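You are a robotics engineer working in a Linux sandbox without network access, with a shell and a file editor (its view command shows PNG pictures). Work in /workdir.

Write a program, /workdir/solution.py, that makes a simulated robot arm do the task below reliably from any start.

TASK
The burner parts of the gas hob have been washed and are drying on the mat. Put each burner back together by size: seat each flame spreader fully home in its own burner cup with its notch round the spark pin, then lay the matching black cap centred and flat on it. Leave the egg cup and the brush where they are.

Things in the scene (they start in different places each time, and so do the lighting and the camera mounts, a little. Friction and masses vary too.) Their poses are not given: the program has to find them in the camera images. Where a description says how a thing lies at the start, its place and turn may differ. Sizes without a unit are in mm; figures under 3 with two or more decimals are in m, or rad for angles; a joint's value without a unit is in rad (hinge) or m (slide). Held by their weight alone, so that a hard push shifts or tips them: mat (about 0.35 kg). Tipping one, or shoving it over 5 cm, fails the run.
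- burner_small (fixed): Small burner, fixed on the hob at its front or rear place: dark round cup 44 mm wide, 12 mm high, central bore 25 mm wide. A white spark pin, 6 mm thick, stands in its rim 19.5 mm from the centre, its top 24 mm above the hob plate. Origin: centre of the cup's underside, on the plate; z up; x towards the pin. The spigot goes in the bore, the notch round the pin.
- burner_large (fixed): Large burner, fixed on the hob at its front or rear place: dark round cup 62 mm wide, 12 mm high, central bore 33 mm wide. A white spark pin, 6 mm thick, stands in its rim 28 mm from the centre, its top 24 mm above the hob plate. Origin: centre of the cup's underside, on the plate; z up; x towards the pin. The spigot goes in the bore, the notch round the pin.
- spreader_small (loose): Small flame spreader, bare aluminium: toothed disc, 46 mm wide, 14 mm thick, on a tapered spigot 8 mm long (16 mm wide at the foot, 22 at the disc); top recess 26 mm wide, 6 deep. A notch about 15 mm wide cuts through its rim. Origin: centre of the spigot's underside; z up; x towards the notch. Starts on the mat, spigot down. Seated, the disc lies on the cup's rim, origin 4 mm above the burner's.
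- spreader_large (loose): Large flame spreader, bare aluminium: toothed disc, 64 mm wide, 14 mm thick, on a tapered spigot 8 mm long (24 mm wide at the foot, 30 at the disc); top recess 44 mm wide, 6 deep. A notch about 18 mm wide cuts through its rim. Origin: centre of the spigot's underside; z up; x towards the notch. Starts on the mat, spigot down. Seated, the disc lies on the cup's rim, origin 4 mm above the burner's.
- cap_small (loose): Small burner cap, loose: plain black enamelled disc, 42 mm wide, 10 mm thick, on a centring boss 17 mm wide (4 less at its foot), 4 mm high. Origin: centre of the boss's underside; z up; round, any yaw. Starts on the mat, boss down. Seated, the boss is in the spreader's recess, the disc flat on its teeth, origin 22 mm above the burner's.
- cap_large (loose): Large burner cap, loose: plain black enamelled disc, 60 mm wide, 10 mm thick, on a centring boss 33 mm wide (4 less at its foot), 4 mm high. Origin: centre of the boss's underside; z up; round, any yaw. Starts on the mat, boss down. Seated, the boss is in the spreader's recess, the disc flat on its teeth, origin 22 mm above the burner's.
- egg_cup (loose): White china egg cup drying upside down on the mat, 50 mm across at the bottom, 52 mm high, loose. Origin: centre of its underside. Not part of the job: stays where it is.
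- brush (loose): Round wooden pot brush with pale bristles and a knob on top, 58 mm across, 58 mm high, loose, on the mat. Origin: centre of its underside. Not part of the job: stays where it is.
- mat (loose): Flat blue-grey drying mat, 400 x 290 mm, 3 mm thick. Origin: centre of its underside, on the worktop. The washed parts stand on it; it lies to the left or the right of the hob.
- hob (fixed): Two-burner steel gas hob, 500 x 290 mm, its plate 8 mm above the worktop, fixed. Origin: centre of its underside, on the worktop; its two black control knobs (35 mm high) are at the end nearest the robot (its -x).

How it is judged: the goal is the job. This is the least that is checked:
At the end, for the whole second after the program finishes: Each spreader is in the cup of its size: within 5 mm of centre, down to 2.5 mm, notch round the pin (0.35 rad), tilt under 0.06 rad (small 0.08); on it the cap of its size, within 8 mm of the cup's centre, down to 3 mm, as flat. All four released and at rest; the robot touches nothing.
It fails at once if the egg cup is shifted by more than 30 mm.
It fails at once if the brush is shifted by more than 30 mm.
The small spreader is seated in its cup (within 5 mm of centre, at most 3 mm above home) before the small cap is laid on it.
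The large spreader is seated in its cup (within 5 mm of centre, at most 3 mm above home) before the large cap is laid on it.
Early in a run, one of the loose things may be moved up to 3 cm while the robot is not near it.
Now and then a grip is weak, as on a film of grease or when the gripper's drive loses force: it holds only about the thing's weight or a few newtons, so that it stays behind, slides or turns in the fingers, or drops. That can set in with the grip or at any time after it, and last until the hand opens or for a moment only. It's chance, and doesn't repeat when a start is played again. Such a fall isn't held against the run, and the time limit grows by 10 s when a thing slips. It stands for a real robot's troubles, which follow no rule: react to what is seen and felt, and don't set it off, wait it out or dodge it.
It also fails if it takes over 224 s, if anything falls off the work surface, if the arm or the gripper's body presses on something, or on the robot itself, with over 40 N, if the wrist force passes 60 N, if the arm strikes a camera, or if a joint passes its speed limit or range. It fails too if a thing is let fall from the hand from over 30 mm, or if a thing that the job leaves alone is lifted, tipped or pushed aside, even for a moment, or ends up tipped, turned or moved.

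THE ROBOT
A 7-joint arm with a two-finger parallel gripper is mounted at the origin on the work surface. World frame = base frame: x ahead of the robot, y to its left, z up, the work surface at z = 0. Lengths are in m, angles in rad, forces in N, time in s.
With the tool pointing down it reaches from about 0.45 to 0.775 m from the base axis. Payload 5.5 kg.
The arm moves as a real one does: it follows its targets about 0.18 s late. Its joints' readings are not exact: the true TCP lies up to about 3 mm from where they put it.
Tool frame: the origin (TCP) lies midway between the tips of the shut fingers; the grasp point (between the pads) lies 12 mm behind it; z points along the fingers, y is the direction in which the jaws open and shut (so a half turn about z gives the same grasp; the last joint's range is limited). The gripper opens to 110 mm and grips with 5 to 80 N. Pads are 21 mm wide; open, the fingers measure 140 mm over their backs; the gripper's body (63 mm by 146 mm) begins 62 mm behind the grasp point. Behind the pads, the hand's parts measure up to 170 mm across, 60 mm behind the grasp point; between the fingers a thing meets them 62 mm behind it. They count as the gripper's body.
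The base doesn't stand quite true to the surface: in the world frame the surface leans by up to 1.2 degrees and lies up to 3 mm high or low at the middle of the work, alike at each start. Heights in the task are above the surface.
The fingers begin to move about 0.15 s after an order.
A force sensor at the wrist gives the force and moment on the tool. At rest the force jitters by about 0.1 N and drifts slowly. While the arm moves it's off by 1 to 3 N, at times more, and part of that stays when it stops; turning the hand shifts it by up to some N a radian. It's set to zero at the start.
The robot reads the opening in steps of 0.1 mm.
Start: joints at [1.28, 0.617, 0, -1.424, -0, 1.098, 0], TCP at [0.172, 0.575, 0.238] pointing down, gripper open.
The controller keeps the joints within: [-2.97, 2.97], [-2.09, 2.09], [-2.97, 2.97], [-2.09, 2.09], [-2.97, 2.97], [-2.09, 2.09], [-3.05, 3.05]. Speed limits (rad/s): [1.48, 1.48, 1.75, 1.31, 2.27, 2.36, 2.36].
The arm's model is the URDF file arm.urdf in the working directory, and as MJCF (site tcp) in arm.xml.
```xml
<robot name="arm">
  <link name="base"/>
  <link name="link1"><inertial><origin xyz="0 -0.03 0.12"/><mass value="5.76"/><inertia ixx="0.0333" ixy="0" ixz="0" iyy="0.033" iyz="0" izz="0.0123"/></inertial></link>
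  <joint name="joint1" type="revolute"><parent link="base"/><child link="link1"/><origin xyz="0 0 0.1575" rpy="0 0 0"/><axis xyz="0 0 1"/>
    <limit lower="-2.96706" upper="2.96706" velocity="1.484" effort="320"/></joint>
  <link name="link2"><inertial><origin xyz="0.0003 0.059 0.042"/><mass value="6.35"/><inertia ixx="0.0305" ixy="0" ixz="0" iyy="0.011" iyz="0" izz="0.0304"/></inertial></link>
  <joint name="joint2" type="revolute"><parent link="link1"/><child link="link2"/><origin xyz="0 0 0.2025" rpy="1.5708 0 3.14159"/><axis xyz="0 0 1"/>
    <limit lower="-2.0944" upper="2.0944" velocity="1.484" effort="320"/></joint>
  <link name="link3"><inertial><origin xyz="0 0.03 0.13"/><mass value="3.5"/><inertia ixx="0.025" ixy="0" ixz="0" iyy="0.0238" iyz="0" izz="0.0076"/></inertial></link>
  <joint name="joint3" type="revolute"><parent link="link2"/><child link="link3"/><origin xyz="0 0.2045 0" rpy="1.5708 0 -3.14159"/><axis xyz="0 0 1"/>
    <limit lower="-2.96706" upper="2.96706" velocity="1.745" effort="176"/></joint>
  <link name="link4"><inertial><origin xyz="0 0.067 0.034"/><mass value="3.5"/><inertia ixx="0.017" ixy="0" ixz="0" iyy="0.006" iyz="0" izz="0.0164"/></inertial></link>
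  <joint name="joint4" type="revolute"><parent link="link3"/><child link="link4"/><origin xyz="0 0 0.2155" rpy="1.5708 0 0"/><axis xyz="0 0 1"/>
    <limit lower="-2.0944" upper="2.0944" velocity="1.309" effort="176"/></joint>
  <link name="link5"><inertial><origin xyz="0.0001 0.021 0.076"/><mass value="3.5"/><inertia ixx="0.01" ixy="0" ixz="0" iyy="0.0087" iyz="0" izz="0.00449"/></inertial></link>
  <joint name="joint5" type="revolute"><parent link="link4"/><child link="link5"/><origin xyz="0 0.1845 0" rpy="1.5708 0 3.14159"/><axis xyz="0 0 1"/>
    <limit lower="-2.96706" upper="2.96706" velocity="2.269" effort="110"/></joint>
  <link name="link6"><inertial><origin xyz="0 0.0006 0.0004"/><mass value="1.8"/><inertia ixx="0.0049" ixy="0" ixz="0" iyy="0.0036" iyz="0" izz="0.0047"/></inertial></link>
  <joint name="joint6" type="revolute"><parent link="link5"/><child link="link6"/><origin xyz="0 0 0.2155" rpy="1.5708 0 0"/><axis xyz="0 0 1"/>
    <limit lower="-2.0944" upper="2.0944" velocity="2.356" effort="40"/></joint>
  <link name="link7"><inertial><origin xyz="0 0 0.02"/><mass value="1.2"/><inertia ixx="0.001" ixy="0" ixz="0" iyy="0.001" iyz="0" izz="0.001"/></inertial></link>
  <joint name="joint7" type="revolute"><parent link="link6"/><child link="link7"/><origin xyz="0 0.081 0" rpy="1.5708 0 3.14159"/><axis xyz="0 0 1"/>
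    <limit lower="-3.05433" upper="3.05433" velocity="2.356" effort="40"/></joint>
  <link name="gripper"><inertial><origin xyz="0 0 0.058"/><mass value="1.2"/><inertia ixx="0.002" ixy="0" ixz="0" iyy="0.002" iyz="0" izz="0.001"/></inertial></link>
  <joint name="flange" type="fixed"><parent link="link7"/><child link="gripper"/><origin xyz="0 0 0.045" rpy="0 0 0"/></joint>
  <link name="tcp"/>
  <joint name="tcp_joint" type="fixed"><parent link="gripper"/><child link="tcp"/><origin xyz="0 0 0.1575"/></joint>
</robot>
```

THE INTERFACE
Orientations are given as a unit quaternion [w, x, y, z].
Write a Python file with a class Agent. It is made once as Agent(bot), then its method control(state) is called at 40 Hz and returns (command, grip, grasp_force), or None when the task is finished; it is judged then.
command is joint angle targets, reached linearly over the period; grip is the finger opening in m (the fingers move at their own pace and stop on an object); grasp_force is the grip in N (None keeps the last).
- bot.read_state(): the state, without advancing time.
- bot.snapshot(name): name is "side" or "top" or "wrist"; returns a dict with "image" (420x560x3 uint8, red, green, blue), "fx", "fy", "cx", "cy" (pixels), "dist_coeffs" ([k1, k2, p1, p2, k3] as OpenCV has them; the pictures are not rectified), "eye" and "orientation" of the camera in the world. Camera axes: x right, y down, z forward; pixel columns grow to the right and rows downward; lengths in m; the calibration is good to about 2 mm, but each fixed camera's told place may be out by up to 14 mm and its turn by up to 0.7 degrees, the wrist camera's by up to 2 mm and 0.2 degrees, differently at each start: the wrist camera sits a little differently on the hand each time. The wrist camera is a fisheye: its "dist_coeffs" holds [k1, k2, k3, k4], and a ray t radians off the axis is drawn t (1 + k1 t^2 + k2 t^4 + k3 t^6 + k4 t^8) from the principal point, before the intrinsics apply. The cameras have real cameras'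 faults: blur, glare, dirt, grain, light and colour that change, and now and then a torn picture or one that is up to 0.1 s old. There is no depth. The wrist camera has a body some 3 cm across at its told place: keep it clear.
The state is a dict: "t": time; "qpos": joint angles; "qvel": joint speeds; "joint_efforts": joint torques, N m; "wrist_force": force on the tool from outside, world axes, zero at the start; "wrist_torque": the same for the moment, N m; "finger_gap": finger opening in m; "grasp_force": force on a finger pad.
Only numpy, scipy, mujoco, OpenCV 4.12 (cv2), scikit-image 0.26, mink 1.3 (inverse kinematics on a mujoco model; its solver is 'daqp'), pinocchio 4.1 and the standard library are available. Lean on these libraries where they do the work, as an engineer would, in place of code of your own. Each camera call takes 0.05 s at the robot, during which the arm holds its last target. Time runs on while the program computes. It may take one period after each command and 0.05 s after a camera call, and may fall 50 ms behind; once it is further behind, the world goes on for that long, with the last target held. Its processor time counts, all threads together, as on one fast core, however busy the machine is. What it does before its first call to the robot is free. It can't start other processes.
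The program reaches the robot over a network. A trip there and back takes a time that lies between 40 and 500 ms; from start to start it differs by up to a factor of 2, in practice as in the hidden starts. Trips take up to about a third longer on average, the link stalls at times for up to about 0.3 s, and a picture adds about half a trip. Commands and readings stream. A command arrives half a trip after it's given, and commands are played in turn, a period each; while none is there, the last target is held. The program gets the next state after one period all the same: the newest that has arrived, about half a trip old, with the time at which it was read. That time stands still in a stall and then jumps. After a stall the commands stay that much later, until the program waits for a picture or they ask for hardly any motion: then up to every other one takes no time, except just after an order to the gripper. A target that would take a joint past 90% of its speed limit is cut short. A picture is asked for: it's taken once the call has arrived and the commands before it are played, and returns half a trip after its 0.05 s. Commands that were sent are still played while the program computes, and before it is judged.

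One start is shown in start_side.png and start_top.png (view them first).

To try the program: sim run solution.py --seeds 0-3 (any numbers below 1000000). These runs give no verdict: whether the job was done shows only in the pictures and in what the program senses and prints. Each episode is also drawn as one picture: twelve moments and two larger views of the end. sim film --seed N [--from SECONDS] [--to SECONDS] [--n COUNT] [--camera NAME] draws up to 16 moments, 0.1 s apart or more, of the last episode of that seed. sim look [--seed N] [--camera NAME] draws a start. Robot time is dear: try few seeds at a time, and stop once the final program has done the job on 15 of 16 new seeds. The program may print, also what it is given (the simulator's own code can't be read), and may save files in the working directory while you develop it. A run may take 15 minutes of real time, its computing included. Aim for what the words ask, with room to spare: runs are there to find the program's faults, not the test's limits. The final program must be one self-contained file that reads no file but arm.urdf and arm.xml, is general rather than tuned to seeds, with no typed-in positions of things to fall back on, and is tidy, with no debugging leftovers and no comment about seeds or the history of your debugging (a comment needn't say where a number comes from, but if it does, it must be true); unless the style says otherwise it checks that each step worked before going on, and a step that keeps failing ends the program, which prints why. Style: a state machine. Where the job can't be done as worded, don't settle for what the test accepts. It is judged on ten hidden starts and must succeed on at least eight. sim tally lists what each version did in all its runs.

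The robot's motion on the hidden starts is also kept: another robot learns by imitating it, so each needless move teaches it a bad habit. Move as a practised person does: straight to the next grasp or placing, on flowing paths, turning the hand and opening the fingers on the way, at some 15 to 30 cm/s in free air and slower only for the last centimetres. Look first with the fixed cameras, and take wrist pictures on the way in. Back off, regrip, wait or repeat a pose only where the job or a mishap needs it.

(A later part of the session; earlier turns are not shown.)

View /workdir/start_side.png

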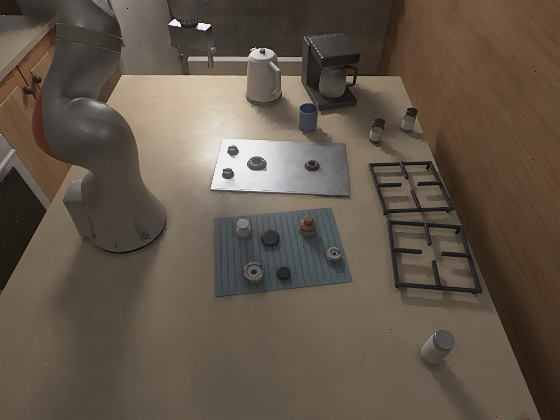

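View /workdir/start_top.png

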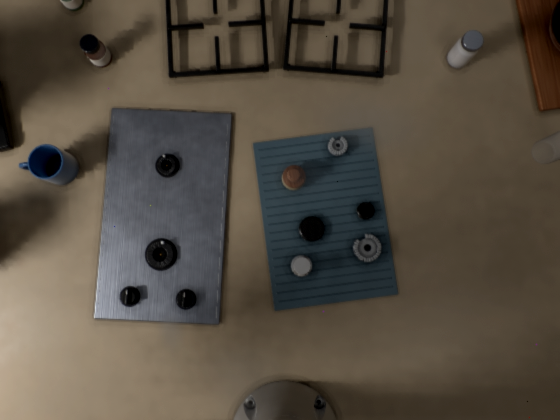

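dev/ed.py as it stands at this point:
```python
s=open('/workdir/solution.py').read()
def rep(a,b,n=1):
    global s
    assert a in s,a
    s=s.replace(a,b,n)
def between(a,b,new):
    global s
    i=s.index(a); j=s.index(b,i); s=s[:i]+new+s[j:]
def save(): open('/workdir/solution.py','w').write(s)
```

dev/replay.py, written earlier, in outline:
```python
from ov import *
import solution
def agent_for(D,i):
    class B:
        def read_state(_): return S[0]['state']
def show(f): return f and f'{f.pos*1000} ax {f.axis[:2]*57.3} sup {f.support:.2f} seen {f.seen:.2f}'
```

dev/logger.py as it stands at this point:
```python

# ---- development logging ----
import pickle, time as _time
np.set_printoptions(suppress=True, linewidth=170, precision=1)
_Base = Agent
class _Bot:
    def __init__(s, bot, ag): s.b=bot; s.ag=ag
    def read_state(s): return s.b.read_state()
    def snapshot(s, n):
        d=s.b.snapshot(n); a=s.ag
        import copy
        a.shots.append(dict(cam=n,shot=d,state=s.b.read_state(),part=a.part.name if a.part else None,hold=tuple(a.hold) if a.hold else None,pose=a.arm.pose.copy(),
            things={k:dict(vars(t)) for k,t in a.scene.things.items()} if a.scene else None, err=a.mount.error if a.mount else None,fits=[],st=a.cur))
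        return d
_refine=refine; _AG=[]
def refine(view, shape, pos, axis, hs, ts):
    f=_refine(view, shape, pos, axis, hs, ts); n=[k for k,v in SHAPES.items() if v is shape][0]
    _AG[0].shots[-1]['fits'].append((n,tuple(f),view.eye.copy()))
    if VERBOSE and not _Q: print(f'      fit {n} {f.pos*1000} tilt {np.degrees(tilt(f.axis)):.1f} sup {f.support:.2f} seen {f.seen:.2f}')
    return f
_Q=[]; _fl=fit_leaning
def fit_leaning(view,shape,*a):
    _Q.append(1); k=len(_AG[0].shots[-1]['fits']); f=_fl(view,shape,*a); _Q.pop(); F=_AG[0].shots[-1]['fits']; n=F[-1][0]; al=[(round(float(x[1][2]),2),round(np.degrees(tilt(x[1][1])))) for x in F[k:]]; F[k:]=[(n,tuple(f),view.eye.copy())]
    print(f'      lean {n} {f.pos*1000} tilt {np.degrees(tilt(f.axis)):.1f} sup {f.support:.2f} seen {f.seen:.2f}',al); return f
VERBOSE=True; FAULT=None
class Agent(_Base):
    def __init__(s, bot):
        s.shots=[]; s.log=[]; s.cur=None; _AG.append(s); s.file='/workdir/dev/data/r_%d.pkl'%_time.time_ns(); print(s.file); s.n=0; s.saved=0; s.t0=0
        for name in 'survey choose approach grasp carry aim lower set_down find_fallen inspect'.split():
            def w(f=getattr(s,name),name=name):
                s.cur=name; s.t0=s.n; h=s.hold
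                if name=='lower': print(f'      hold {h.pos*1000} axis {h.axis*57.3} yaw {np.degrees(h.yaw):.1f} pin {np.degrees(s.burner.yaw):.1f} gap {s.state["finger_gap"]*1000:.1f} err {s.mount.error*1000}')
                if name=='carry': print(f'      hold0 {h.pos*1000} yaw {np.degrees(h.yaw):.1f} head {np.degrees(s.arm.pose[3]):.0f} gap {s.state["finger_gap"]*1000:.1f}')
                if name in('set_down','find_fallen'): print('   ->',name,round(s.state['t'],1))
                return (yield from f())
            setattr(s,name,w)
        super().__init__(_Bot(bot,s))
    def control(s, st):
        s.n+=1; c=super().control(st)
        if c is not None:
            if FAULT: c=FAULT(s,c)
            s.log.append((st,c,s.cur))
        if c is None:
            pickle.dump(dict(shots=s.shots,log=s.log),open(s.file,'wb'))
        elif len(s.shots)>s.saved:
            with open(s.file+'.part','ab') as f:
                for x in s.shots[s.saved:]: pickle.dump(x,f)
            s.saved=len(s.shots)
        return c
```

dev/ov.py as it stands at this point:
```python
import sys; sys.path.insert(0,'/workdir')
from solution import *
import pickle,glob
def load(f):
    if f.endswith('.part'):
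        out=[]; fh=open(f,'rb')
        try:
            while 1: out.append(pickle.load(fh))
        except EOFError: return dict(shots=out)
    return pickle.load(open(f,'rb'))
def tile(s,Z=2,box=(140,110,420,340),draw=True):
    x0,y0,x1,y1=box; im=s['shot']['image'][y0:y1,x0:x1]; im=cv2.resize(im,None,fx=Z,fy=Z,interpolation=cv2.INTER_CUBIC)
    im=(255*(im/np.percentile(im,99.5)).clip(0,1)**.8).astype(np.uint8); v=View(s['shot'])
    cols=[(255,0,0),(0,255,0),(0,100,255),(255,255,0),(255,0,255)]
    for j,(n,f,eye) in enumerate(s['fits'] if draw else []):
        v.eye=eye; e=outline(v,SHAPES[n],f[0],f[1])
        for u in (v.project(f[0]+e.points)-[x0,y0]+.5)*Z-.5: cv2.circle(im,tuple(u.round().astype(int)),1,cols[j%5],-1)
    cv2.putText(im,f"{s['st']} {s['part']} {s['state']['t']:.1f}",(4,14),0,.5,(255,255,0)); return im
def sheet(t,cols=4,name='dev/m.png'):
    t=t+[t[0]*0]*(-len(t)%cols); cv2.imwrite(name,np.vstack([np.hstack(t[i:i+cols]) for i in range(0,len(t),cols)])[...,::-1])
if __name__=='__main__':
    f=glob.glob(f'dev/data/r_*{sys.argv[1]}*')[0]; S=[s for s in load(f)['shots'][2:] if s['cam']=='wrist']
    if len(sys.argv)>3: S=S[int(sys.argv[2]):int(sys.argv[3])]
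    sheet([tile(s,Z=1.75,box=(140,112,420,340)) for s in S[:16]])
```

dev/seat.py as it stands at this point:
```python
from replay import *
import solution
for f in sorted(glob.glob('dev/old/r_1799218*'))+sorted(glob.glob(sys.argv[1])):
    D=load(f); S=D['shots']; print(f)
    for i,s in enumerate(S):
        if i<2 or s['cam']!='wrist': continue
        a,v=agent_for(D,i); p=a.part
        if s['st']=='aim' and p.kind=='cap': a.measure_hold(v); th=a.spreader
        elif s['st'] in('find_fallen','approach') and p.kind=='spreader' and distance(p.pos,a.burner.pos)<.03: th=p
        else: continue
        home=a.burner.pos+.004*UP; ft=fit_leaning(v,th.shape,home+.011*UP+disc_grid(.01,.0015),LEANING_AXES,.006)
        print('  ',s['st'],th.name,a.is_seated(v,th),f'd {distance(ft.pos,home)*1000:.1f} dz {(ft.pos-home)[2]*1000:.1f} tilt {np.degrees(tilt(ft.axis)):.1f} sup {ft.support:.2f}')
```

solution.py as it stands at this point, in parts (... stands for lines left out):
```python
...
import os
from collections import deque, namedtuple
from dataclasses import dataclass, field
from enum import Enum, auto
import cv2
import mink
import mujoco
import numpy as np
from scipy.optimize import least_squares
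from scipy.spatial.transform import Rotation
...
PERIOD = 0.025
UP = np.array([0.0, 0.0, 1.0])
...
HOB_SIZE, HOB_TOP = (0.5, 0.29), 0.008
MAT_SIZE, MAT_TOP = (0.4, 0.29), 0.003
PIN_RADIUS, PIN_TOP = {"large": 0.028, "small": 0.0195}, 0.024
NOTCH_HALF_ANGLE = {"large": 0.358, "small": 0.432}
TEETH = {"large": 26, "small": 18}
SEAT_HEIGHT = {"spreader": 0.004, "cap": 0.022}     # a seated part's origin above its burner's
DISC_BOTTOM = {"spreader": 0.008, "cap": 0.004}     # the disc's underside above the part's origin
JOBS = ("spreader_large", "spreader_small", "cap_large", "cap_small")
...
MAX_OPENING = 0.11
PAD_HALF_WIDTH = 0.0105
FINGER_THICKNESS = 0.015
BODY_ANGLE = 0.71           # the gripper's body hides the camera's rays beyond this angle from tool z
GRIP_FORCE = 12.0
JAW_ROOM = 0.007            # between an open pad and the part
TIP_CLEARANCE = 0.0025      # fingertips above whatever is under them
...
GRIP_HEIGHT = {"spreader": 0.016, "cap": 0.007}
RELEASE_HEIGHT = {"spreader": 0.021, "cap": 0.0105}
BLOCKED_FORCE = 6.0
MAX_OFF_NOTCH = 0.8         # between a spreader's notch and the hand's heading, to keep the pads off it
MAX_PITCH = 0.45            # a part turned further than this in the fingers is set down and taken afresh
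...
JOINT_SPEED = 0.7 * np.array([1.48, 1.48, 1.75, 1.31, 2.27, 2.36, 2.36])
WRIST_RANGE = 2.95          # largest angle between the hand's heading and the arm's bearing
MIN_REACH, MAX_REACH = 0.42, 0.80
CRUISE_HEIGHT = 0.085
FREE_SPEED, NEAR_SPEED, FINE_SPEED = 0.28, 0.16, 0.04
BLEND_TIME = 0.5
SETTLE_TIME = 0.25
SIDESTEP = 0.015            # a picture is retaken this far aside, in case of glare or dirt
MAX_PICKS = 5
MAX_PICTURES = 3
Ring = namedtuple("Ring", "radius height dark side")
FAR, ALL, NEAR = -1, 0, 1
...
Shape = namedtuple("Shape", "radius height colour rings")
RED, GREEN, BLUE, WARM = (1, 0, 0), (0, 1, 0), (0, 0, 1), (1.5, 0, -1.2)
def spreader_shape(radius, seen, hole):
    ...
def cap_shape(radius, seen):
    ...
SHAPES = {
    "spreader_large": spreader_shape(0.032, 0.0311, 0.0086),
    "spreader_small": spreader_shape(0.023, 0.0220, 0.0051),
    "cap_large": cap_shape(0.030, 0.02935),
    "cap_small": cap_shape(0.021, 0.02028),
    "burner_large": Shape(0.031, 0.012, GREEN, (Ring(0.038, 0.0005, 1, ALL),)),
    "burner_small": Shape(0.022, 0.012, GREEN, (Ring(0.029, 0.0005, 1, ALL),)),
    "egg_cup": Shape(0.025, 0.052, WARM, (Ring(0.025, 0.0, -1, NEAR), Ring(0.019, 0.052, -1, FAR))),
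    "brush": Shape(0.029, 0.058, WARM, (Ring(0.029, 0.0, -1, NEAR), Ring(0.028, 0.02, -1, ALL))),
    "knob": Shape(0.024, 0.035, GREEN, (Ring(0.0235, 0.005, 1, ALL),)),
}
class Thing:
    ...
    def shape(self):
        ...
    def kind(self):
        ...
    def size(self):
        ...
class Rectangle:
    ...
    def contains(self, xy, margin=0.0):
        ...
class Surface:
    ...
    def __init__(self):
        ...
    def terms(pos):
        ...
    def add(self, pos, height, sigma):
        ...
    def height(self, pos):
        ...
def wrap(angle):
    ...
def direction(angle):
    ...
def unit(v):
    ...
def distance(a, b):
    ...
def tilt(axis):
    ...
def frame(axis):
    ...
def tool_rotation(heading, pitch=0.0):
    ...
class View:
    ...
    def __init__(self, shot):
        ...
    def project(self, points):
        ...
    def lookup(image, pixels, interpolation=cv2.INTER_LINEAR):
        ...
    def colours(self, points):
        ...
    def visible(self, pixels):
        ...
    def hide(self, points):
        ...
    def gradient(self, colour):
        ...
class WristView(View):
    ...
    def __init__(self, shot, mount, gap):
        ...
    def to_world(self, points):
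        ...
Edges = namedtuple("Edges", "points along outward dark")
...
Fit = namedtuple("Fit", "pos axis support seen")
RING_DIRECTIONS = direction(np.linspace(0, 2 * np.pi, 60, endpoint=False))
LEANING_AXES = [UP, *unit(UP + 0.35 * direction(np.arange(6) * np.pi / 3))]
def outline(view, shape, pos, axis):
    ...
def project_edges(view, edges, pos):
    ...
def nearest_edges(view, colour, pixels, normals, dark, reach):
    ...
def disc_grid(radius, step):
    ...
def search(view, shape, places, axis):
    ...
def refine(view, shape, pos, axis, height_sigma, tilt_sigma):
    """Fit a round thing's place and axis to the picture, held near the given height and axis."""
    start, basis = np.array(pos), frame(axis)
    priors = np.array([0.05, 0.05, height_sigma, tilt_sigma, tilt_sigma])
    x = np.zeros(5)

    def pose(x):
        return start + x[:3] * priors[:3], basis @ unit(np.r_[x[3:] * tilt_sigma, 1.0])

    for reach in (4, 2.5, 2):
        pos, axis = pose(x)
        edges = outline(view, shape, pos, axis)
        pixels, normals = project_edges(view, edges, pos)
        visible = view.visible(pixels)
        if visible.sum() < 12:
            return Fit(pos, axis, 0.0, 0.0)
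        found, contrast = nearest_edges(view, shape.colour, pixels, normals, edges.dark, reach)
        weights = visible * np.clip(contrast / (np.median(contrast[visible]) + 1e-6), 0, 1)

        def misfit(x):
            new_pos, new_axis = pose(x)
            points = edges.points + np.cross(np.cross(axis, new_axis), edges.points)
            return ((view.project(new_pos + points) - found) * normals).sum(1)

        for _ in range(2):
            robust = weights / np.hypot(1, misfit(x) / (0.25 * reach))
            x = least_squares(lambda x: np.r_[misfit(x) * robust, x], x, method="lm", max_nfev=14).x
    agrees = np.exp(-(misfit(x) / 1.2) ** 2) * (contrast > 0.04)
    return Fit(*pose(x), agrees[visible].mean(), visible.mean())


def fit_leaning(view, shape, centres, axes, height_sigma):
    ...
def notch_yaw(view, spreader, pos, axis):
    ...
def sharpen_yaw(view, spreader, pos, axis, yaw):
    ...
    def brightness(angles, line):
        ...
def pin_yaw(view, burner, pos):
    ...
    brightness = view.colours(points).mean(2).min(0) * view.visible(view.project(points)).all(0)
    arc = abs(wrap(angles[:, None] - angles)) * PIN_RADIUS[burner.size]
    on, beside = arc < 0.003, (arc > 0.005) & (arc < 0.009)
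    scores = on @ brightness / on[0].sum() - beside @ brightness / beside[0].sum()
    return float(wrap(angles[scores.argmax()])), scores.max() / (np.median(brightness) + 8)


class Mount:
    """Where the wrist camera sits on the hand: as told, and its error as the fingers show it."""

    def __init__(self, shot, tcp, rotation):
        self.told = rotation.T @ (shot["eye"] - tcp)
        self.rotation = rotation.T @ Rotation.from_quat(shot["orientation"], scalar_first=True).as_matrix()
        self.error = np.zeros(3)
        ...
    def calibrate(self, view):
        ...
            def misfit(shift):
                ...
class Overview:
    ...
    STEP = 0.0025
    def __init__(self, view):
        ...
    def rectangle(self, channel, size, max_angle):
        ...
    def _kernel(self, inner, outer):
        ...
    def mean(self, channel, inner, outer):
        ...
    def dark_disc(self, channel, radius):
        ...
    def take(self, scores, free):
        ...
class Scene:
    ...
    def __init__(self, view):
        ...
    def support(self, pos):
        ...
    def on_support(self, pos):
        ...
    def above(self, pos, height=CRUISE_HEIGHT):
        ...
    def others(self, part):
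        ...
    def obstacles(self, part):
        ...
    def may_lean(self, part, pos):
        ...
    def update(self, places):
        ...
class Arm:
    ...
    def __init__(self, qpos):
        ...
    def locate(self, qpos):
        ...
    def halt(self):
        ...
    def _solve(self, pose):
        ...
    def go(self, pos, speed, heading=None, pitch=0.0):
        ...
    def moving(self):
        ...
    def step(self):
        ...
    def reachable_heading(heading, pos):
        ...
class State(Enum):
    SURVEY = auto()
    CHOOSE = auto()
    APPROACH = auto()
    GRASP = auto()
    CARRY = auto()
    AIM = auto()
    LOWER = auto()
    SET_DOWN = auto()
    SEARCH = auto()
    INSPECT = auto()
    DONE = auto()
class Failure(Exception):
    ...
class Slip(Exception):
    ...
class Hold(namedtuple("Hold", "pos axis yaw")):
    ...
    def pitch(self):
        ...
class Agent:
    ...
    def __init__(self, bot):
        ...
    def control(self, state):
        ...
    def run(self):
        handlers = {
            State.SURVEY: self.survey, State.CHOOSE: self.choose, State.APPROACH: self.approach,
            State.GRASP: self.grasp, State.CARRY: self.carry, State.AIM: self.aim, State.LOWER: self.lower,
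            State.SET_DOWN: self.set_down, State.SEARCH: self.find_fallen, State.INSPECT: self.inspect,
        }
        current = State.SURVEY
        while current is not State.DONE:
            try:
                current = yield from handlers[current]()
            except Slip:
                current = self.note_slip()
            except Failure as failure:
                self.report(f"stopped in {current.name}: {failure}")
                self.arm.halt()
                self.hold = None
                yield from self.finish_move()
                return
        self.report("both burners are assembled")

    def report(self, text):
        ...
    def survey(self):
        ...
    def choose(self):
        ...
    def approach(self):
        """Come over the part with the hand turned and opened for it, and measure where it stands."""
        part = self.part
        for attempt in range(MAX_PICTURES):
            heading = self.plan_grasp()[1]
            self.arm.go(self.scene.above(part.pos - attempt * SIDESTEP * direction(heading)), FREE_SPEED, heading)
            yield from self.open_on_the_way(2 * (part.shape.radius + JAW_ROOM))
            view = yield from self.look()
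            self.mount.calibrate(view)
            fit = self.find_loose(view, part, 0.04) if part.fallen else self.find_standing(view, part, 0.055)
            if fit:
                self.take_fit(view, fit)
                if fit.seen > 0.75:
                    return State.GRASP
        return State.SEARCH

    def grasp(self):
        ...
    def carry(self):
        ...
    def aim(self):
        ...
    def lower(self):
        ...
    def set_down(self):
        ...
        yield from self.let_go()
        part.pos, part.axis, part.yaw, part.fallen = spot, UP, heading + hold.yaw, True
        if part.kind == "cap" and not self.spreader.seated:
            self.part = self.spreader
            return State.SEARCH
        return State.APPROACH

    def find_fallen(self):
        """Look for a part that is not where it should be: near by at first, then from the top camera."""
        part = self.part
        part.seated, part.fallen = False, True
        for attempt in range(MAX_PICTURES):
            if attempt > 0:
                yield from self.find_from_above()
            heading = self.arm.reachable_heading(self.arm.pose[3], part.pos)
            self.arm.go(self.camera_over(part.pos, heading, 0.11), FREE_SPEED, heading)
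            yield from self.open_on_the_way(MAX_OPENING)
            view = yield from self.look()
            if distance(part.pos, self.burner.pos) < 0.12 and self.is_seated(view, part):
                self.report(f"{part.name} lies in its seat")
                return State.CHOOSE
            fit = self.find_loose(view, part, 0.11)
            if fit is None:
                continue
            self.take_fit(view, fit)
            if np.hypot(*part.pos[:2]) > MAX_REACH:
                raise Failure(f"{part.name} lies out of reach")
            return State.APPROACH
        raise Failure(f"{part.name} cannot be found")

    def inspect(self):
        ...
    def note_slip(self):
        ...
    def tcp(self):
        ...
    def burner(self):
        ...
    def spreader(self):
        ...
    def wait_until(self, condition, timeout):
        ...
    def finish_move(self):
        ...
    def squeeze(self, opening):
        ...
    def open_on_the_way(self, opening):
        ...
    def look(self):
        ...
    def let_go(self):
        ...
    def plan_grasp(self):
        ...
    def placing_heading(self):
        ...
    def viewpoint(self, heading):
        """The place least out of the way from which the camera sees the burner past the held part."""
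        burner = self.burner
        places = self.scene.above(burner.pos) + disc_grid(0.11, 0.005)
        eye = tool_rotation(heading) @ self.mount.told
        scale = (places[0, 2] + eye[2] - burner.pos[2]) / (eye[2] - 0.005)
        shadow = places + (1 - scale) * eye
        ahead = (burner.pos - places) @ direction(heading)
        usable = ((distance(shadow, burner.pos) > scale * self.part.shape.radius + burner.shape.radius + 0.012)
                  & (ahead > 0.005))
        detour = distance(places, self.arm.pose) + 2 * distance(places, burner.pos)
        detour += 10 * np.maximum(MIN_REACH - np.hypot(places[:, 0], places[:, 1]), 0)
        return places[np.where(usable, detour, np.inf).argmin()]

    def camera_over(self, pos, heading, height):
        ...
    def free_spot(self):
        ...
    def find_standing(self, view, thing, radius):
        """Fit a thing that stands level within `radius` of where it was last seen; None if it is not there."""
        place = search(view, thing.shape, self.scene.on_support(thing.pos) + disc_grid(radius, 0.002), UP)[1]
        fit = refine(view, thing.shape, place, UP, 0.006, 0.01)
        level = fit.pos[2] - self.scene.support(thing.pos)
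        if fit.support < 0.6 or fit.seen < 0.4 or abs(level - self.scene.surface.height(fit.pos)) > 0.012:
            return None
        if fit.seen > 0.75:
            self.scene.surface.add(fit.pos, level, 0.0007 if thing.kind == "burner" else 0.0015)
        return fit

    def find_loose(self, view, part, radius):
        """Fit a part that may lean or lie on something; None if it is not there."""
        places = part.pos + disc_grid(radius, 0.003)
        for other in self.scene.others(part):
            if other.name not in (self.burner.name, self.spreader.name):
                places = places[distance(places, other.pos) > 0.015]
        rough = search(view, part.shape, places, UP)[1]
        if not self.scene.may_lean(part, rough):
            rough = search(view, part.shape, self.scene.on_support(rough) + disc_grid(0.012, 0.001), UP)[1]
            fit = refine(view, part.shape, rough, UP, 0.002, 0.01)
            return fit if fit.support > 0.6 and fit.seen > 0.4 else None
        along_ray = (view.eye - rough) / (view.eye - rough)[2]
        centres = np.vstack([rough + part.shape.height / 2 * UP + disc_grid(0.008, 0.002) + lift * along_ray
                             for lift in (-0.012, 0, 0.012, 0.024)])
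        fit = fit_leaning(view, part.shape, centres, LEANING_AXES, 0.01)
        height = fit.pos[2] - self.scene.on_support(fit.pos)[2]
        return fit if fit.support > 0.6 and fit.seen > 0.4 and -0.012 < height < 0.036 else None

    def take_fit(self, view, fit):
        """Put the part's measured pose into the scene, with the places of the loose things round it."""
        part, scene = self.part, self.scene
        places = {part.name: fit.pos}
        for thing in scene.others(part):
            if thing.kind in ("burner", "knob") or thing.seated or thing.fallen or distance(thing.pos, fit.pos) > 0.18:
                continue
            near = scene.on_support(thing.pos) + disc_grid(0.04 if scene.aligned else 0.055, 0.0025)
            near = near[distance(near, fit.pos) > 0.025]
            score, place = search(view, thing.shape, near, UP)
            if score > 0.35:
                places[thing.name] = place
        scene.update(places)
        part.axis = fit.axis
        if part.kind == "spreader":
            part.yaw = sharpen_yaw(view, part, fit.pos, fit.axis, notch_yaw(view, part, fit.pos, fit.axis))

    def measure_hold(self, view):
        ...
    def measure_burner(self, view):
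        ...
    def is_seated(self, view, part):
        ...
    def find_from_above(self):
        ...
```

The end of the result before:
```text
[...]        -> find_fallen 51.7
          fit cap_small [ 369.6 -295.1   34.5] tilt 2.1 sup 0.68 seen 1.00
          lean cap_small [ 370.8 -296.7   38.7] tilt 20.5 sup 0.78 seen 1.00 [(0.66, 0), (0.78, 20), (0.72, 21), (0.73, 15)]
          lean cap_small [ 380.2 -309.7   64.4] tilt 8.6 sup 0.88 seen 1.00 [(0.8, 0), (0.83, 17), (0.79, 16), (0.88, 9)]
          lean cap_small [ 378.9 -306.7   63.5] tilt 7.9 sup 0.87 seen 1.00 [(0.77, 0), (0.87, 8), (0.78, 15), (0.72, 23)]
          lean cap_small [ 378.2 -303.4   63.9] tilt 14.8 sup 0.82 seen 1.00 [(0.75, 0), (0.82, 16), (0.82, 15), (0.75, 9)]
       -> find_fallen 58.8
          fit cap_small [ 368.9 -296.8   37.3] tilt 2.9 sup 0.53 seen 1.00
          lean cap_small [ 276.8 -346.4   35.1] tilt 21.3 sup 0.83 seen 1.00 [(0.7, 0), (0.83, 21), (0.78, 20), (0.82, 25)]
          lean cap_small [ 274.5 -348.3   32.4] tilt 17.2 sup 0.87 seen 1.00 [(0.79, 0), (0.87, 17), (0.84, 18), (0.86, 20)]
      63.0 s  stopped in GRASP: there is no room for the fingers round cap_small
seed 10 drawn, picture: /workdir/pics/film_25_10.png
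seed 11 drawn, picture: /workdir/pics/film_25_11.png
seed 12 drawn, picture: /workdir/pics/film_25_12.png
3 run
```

```bash
cd /workdir; python - <<'E'
import sys; sys.path.insert(0,'dev')
from ov import *
t=[]
for k,r in(('203864',[(14,19),(36,60)]),('201934',[(59,69)]),('598778',[(13,17),(40,64)])):
    S=[s for s in load(glob.glob(f'dev/data/r_*{k}*')[0])['shots'][2:] if s['cam']=='wrist' and s['st']!='aim' and any(a<s['state']['t']<b for a,b in r)]
    for s in S:
        s=dict(s); s['fits']=s['fits'][-1:]; t.append(tile(s,Z=1.75,box=(140,70,420,298)))
print(len(t)); sheet(t[:20],4)
E
```

View /workdir/dev/m.png

```text
18
```

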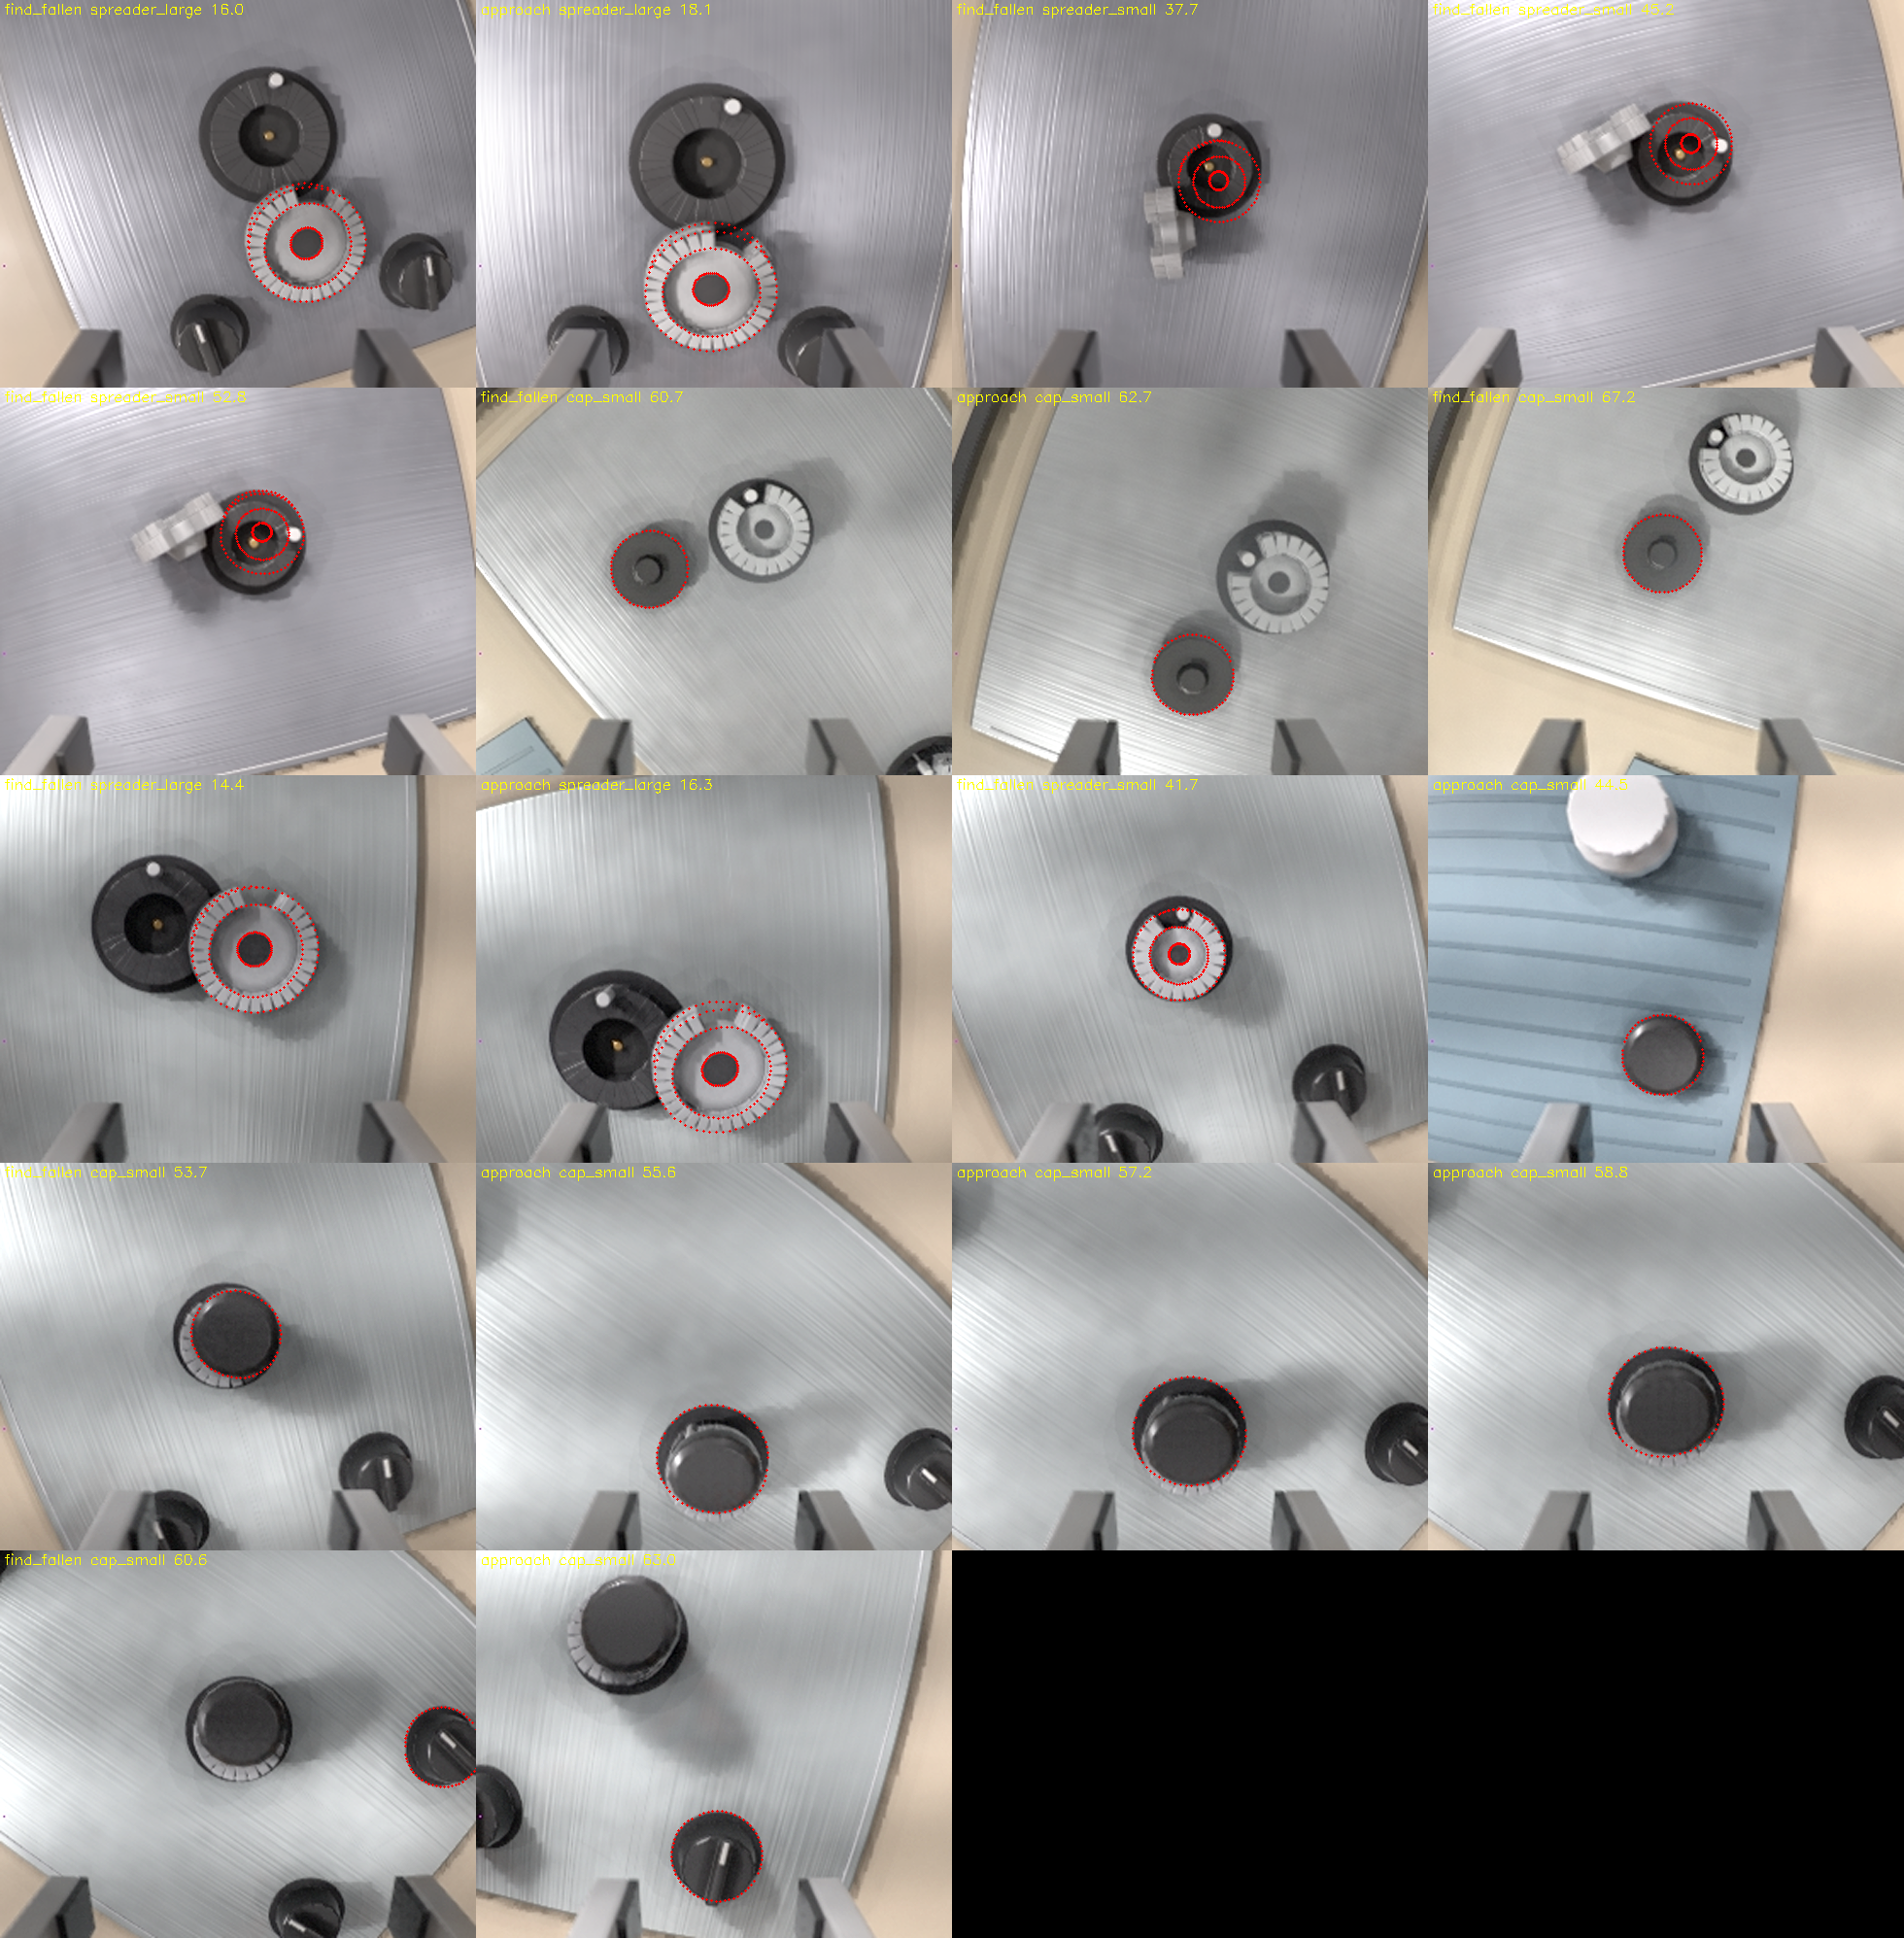

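```bash
cd /workdir; cat > dev/e5.py <<'E'
from ed import *
between("    def find_loose(self","    def take_fit",'''    def find_fallen(self, view, radius):
        """Fit the part where it may have come to rest, level, leaning or on its burner; None if it is not there."""
        part, scene, shape = self.part, self.scene, self.part.shape
        taken = np.array([other.pos for other in scene.others(part) if other is not self.burner
                          and not (other is self.spreader and other.seated)])
        ground = scene.on_support(part.pos) + disc_grid(radius, 0.003)
        regions = [ground[distance(ground[:, None], taken).min(1) > 0.02]]
        if distance(part.pos, self.burner.pos) < radius:
            regions.append(self.burner.pos + (SEAT_HEIGHT[part.kind] + 0.003) * UP + disc_grid(0.025, 0.002))
        fits = []
        for places in regions:
            rough = search(view, shape, places, UP)[1]
            if scene.may_lean(part, rough):
                ray = (view.eye - rough) / (view.eye - rough)[2]
                centres = np.vstack([rough + shape.height / 2 * UP + disc_grid(0.008, 0.002) + lift * ray
                                     for lift in (-0.005, 0.002, 0.009)])
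                fits.append(fit_leaning(view, shape, centres, LEANING_AXES, 0.004))
            else:
                rough = search(view, shape, scene.on_support(rough) + disc_grid(0.012, 0.001), UP)[1]
                fits.append(refine(view, shape, rough, UP, 0.002, 0.01))
        fits = [fit for fit in fits if fit.support > 0.6 and fit.seen > 0.4 and distance(fit.pos, taken).min() > 0.02]
        return max(fits, key=lambda fit: fit.support, default=None)

''')
rep("State.SEARCH: self.find_fallen","State.SEARCH: self.seek")
rep("    def find_fallen(self):","    def seek(self):")
rep("self.find_loose(view, part, 0.04)","self.find_fallen(view, 0.04)"); rep("self.find_loose(view, part, 0.11)","self.find_fallen(view, 0.11)")
rep("    return Fit(*pose(x), agrees[visible].mean(), visible.mean())","    strayed = abs(x[2]) > 4\n    return Fit(*pose(x), 0.0 if strayed else agrees[visible].mean(), visible.mean())")
rep('''                  & (ahead > 0.005))''','''                  & (distance(places, burner.pos) > self.part.shape.radius + burner.shape.radius) & (ahead > 0.005))''')
rep('''"""The place least out of the way from which the camera sees the burner past the held part."""''','''"""The place beside the burner, least out of the way, from which the camera sees it past the held part."""''')
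rep('''class Mount:''','''def shows_boss(view, cap):
    """Whether a cap lies upside down, with its boss in view."""
    boss = Shape(0, 0, GREEN, (Ring(BOSS_FOOT_RADIUS[cap.size], 0.017, 0, ALL),))
    return search(view, boss, cap.pos + disc_grid(0.002, 0.0005), cap.axis)[0] > 0.15


class Mount:''')
rep('TEETH = ','BOSS_FOOT_RADIUS = {"large": 0.0145, "small": 0.0065}\nTEETH = ')
rep('''                if fit.seen > 0.75:
''','''                if part.fallen and part.kind == "cap" and shows_boss(view, part):
                    raise Failure(f"{part.name} has landed upside down")
                if fit.seen > 0.75:
''')
rep('{part.name} cannot be found"','{part.name} is nowhere to be seen the right way up"')
save()
E
python dev/e5.py; sed -i 's/set_down find_fallen inspect/set_down seek inspect/; s/in(.set_down.,.find_fallen.)/in("set_down","seek")/' dev/logger.py
cat > dev/rf.py <<'E'
from replay import *
import time
for f in sorted(sum([glob.glob(g) for g in sys.argv[1:]],[])):
    D=load(f); S=D['shots']; print(f)
    for i,s in enumerate(S):
        if i<2 or s['cam']!='wrist' or s['st'] not in('find_fallen','seek','approach'): continue
        a,v=agent_for(D,i); p=a.part; t=time.process_time()
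        ft=a.find_fallen(v,.04 if s['st']=='approach' else .11) if p.fallen else a.find_standing(v,p,.055); t=time.process_time()-t
        b=''
        if ft and p.kind=='cap':
            b=round(search(v,Shape(0,0,GREEN,(Ring(BOSS_FOOT_RADIUS[p.size],.017,0,ALL),)),ft.pos+disc_grid(.002,.0005),ft.axis)[0],2)
        if p.fallen or b!='': print(f"  {s['state']['t']:.1f}",s['st'],p.name,show(ft),'boss',b,round(t,2))
E
python dev/rf.py 'dev/data/r_*' 'dev/a/r_*' 'dev/old/r_1799218*'
```

```text
dev/a/r_1799219286991397991.pkl
  27.1 find_fallen spreader_large [ 606.1 -198.3   10.1] ax [-0.   0.1] sup 0.85 seen 1.00 boss  0.25
  30.4 approach cap_small [549.7 258.1   3.7] ax [0. 0.] sup 0.82 seen 1.00 boss 0.04 0.03
  42.1 approach cap_large [637.7 304.1   4. ] ax [-0.  0.] sup 0.86 seen 1.00 boss 0.06 0.03
  47.3 find_fallen cap_large [636.4 295.8   4.6] ax [0. 0.] sup 0.91 seen 1.00 boss 0.04 0.04
  49.3 approach cap_large [636.4 295.6   3.6] ax [ 0. -0.] sup 0.89 seen 1.00 boss 0.06 0.02
dev/a/r_1799219287002997000.pkl
  29.6 approach cap_small [ 512.3 -285.3    2.4] ax [ 0. -0.] sup 0.89 seen 1.00 boss 0.02 0.03
  41.3 approach cap_large [ 575.3 -337.9    1.5] ax [0. 0.] sup 0.92 seen 1.00 boss 0.03 0.03
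dev/a/r_1799219287036261438.pkl
  27.6 approach cap_large [576.1  84.8   3.9] ax [-0.  0.] sup 0.90 seen 1.00 boss 0.05 0.03
  38.4 approach cap_small [400.2 261.2   7.1] ax [ 0. -0.] sup 0.94 seen 1.00 boss 0.05 0.02
dev/a/r_1799219287077817326.pkl
  26.8 approach cap_small [ 532.8 -158.6    2.9] ax [ 0. -0.] sup 0.95 seen 1.00 boss 0.03 0.03
  36.3 approach cap_large [ 420.9 -195.9    5.3] ax [-0.  -0.1] sup 0.88 seen 1.00 boss 0.05 0.02
dev/a/r_1799219679416337381.pkl
  26.6 approach cap_large [ 589.1 -175.2    2.2] ax [-0.  0.] sup 0.86 seen 1.00 boss 0.04 0.03
  36.7 approach cap_small [ 672.8 -173.    -0.5] ax [-0.  0.] sup 0.86 seen 1.00 boss 0.05 0.02
dev/a/r_1799219679417235720.pkl
  28.7 approach cap_small [ 574.  -184.8    2.5] ax [-0.  0.] sup 0.90 seen 1.00 boss 0.03 0.03
  38.8 approach cap_large [ 431.9 -340.7    4.5] ax [-0. -0.] sup 0.91 seen 1.00 boss 0.08 0.02
dev/a/r_1799219679423164870.pkl
  10.1 find_fallen spreader_large [454.4 251.    5.2] ax [-0.   0.1] sup 0.90 seen 1.00 boss  0.11
  12.0 approach spreader_large [454.6 251.1   5.4] ax [ 0.  -0.1] sup 0.86 seen 1.00 boss  0.03
  34.7 approach cap_large [546.1 218.9   5.1] ax [-0. -0.] sup 0.90 seen 1.00 boss 0.07 0.03
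  46.2 approach cap_small [508.7 338.3   5.1] ax [-0. -0.] sup 0.79 seen 1.00 boss 0.08 0.03
  59.9 find_fallen cap_small [ 403.5 -286.4   34.5] ax [-0.  0.] sup 0.79 seen 1.00 boss 0.14 0.15
dev/a/r_1799219679502053295.pkl
  28.7 approach cap_large [433.  128.2   6.4] ax [-0. -0.] sup 0.92 seen 1.00 boss 0.07 0.03
  34.0 find_fallen cap_large [433.9 125.7   7. ] ax [0. 0.] sup 0.88 seen 1.00 boss 0.05 0.04
  35.9 approach cap_large [433.9 125.7   6.6] ax [ 0. -0.] sup 0.90 seen 1.00 boss 0.06 0.02
  47.1 approach cap_small [506.6 177.9   5.1] ax [0. 0.] sup 0.87 seen 1.00 boss 0.06 0.03
  52.9 find_fallen cap_small [507.3 175.9   5.7] ax [-0.  0.] sup 0.85 seen 1.00 boss 0.05 0.04
  55.4 approach cap_small [507.1 175.9   4.4] ax [-0.  0.] sup 0.84 seen 1.00 boss 0.04 0.02
dev/a/r_1799219830210100413.pkl
  16.5 find_fallen spreader_small [443.4  64.4  15.7] ax [7.4 1.6] sup 0.88 seen 1.00 boss  0.24
  28.7 find_fallen spreader_large [656.4  67.8  10.8] ax [0. 0.] sup 0.84 seen 1.00 boss  0.23
  31.1 approach cap_small [ 574.  -184.8    2.8] ax [-0. -0.] sup 0.86 seen 1.00 boss 0.05 0.03
  39.6 find_fallen cap_small [443.5  63.   33. ] ax [-0.  0.] sup 0.88 seen 1.00 boss 0.05 0.15
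  42.6 approach cap_large [ 432.1 -340.7    5. ] ax [-0. -0.] sup 0.85 seen 1.00 boss 0.08 0.03
  51.6 find_fallen cap_large [651.8  64.9  34.1] ax [20.8  2.6] sup 0.74 seen 1.00 boss 0.05 0.16
dev/a/r_1799219830232317201.pkl
  13.8 find_fallen spreader_large [606.3 269.2  12.1] ax [0.  0.1] sup 0.87 seen 1.00 boss  0.23
  25.6 find_fallen spreader_small [396.7 259.9  18. ] ax [0.1 0.2] sup 0.88 seen 1.00 boss  0.25
  28.7 approach cap_large [ 588.9 -175.2    1.8] ax [-0.  0.] sup 0.88 seen 1.00 boss 0.04 0.02
  36.9 find_fallen cap_large [602.7 266.1  32.7] ax [-0.1 -0. ] sup 0.79 seen 1.00 boss 0.04 0.15
  39.8 approach cap_small [ 672.8 -173.    -0.4] ax [-0. -0.] sup 0.88 seen 1.00 boss 0.03 0.03
  48.6 find_fallen cap_small [397.8 259.1  50.2] ax [-10.2 -24.4] sup 0.64 seen 1.00 boss 0.22 0.16
dev/data/r_1799219929111598778.pkl
  14.4 find_fallen spreader_large [ 563.9 -345.     8.8] ax [-3.8 -7.8] sup 0.77 seen 1.00 boss  0.24
  16.3 approach spreader_large [ 563.1 -345.1    7.1] ax [-2.1 -7.4] sup 0.73 seen 1.00 boss  0.1
  20.7 find_fallen spreader_large [ 561.9 -350.3    4.5] ax [-0.  -0.1] sup 0.75 seen 1.00 boss  0.25
  22.7 approach spreader_large [ 563.  -347.1    9. ] ax [ -0.3 -10.4] sup 0.71 seen 1.00 boss  0.1
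  41.7 find_fallen spreader_small [ 366.7 -288.8   16.4] ax [0.1 0.1] sup 0.82 seen 1.00 boss  0.23
  44.5 approach cap_small [446.9  57.8   5.7] ax [ 0. -0.] sup 0.94 seen 1.00 boss 0.09 0.03
  53.7 find_fallen cap_small [ 368.3 -292.8   33.4] ax [  9.1 -14.7] sup 0.76 seen 1.00 boss 0.1 0.15
  55.6 approach cap_small [ 370.7 -296.4   36.4] ax [-3.5 10.7] sup 0.80 seen 1.00 boss 0.06 0.14
  57.2 approach cap_small [ 362.2 -287.5   14.8] ax [ 11.3 -13.5] sup 0.68 seen 1.00 boss 0.06 0.14
  58.8 approach cap_small [ 363.1 -291.6   21.3] ax [23.5 -2.1] sup 0.75 seen 1.00 boss 0.07 0.14
  60.6 find_fallen cap_small [ 370.6 -298.4   46.2] ax [-13.5  17.6] sup 0.70 seen 1.00 boss 0.08 0.16
  63.0 approach cap_small None boss  0.08
dev/data/r_1799219929172201934.pkl
  15.1 find_fallen spreader_large [467.8   6.7   0.6] ax [0.  0.1] sup 0.86 seen 1.00 boss  0.15
  17.1 approach spreader_large [467.8   7.    1.5] ax [0.4 0.1] sup 0.81 seen 1.00 boss  0.1
  37.7 find_fallen spreader_small [679.1 -15.6   1.8] ax [-16.9  18.5] sup 0.80 seen 1.00 boss  0.14
  39.9 approach spreader_small [678.8 -15.6   1. ] ax [-16.4  17.9] sup 0.80 seen 1.00 boss  0.1
  51.0 approach cap_small [656.9 205.    2.9] ax [0. 0.] sup 0.85 seen 1.00 boss 0.02 0.03
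  60.7 find_fallen cap_small [ 693.6 -112.3    6. ] ax [-0. -0.] sup 0.82 seen 1.00 boss 0.43 0.11
  62.7 approach cap_small [ 693.5 -112.7    5.8] ax [0. 0.] sup 0.77 seen 1.00 boss 0.47 0.02
  67.2 find_fallen cap_small [ 696.8 -111.5    6.5] ax [-0. -0.] sup 0.90 seen 1.00 boss 0.37 0.11
  69.0 approach cap_small [ 697.3 -111.9    5.8] ax [0. 0.] sup 0.77 seen 1.00 boss 0.46 0.02
  73.6 find_fallen cap_small [ 700.5 -110.6    6.4] ax [-0.  0.] sup 0.90 seen 1.00 boss 0.38 0.11
  75.5 approach cap_small [ 701.  -111.1    5.7] ax [0. 0.] sup 0.78 seen 1.00 boss 0.49 0.02
  80.0 find_fallen cap_small [ 704.4 -109.7    6.4] ax [ 0. -0.] sup 0.90 seen 1.00 boss 0.39 0.1
  81.9 approach cap_small [ 704.9 -110.2    5.8] ax [0. 0.] sup 0.74 seen 1.00 boss 0.46 0.02
  86.5 find_fallen cap_small [ 716.2 -105.8    6. ] ax [ 0. -0.] sup 0.88 seen 1.00 boss 0.41 0.1
  88.4 approach cap_small [ 716.8 -106.4    5.6] ax [0. 0.] sup 0.76 seen 1.00 boss 0.46 0.02
dev/data/r_1799219929172203864.pkl
  16.0 find_fallen spreader_large [346.5 204.   12.1] ax [-0.5 -0. ] sup 0.78 seen 1.00 boss  0.24
  18.1 approach spreader_large [346.8 204.3  12.6] ax [-0.5 -0.2] sup 0.75 seen 1.00 boss  0.1
  37.7 find_fallen spreader_small None boss  0.25
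  45.2 find_fallen spreader_small None boss  0.25
  52.8 find_fallen spreader_small None boss  0.25
dev/old/r_1799218894981139327.pkl
  16.3 find_fallen spreader_large [597.9 217.2  18.2] ax [-10.3  -0.9] sup 0.89 seen 1.00 boss  0.24
  29.9 find_fallen spreader_small [390.2 229.   25.3] ax [-17.8  -0.1] sup 0.82 seen 1.00 boss  0.25
  31.6 approach spreader_small [388.7 230.7  20.7] ax [-13.5  -1.7] sup 0.73 seen 1.00 boss  0.2
  41.0 find_fallen spreader_small [384.7 229.7  24.4] ax [-14.7  -5.8] sup 0.79 seen 1.00 boss  0.25
  42.6 approach spreader_small [383.1 228.7  20.2] ax [-13.6  -3.2] sup 0.75 seen 1.00 boss  0.2
  53.3 find_fallen spreader_small [392.2 238.2  22.1] ax [-15.6 -15.6] sup 0.80 seen 1.00 boss  0.26
  55.1 approach spreader_small [392.3 238.5  24.3] ax [-15.2 -16.8] sup 0.82 seen 1.00 boss  0.2
  66.1 find_fallen spreader_small [385.  227.   25.1] ax [-17.7  -4.2] sup 0.79 seen 1.00 boss  0.27
  67.9 approach spreader_small [382.8 227.2  22.5] ax [-11.8  -4.6] sup 0.84 seen 1.00 boss  0.19
  77.7 find_fallen spreader_small [388.9 230.7  25.1] ax [-16.8  -5.2] sup 0.75 seen 1.00 boss  0.24
  79.4 approach spreader_small [390.1 231.4  27.5] ax [-16.1  -3.7] sup 0.74 seen 1.00 boss  0.19
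dev/old/r_1799218894990161906.pkl
  16.0 find_fallen spreader_small [ 619.4 -221.3   18.9] ax [-14.8  10.2] sup 0.81 seen 1.00 boss  0.24
  18.0 approach spreader_small [ 617.  -221.4   19.1] ax [-11.7  11.4] sup 0.79 seen 1.00 boss  0.19
  22.3 find_fallen spreader_small [ 619.4 -221.4   18.5] ax [-12.6  12. ] sup 0.81 seen 1.00 boss  0.24
  24.0 approach spreader_small [ 619.8 -222.1   19.1] ax [-13.4  10.7] sup 0.80 seen 1.00 boss  0.19
  27.8 find_fallen spreader_small [ 618.5 -222.5   16.7] ax [-15.5   2.6] sup 0.76 seen 1.00 boss  0.24
  30.0 approach spreader_small [ 616.2 -222.8   17.2] ax [-11.7   3.5] sup 0.82 seen 1.00 boss  0.19
  41.0 find_fallen spreader_small [ 625.  -223.6   19.9] ax [-17.7   4.3] sup 0.78 seen 1.00 boss  0.23
  43.0 approach spreader_small [ 625.2 -224.5   19.5] ax [-15.5   5.1] sup 0.74 seen 1.00 boss  0.19
  47.0 approach spreader_small [ 619.6 -224.7   19.2] ax [-16.3   1.3] sup 0.77 seen 1.00 boss  0.19
```

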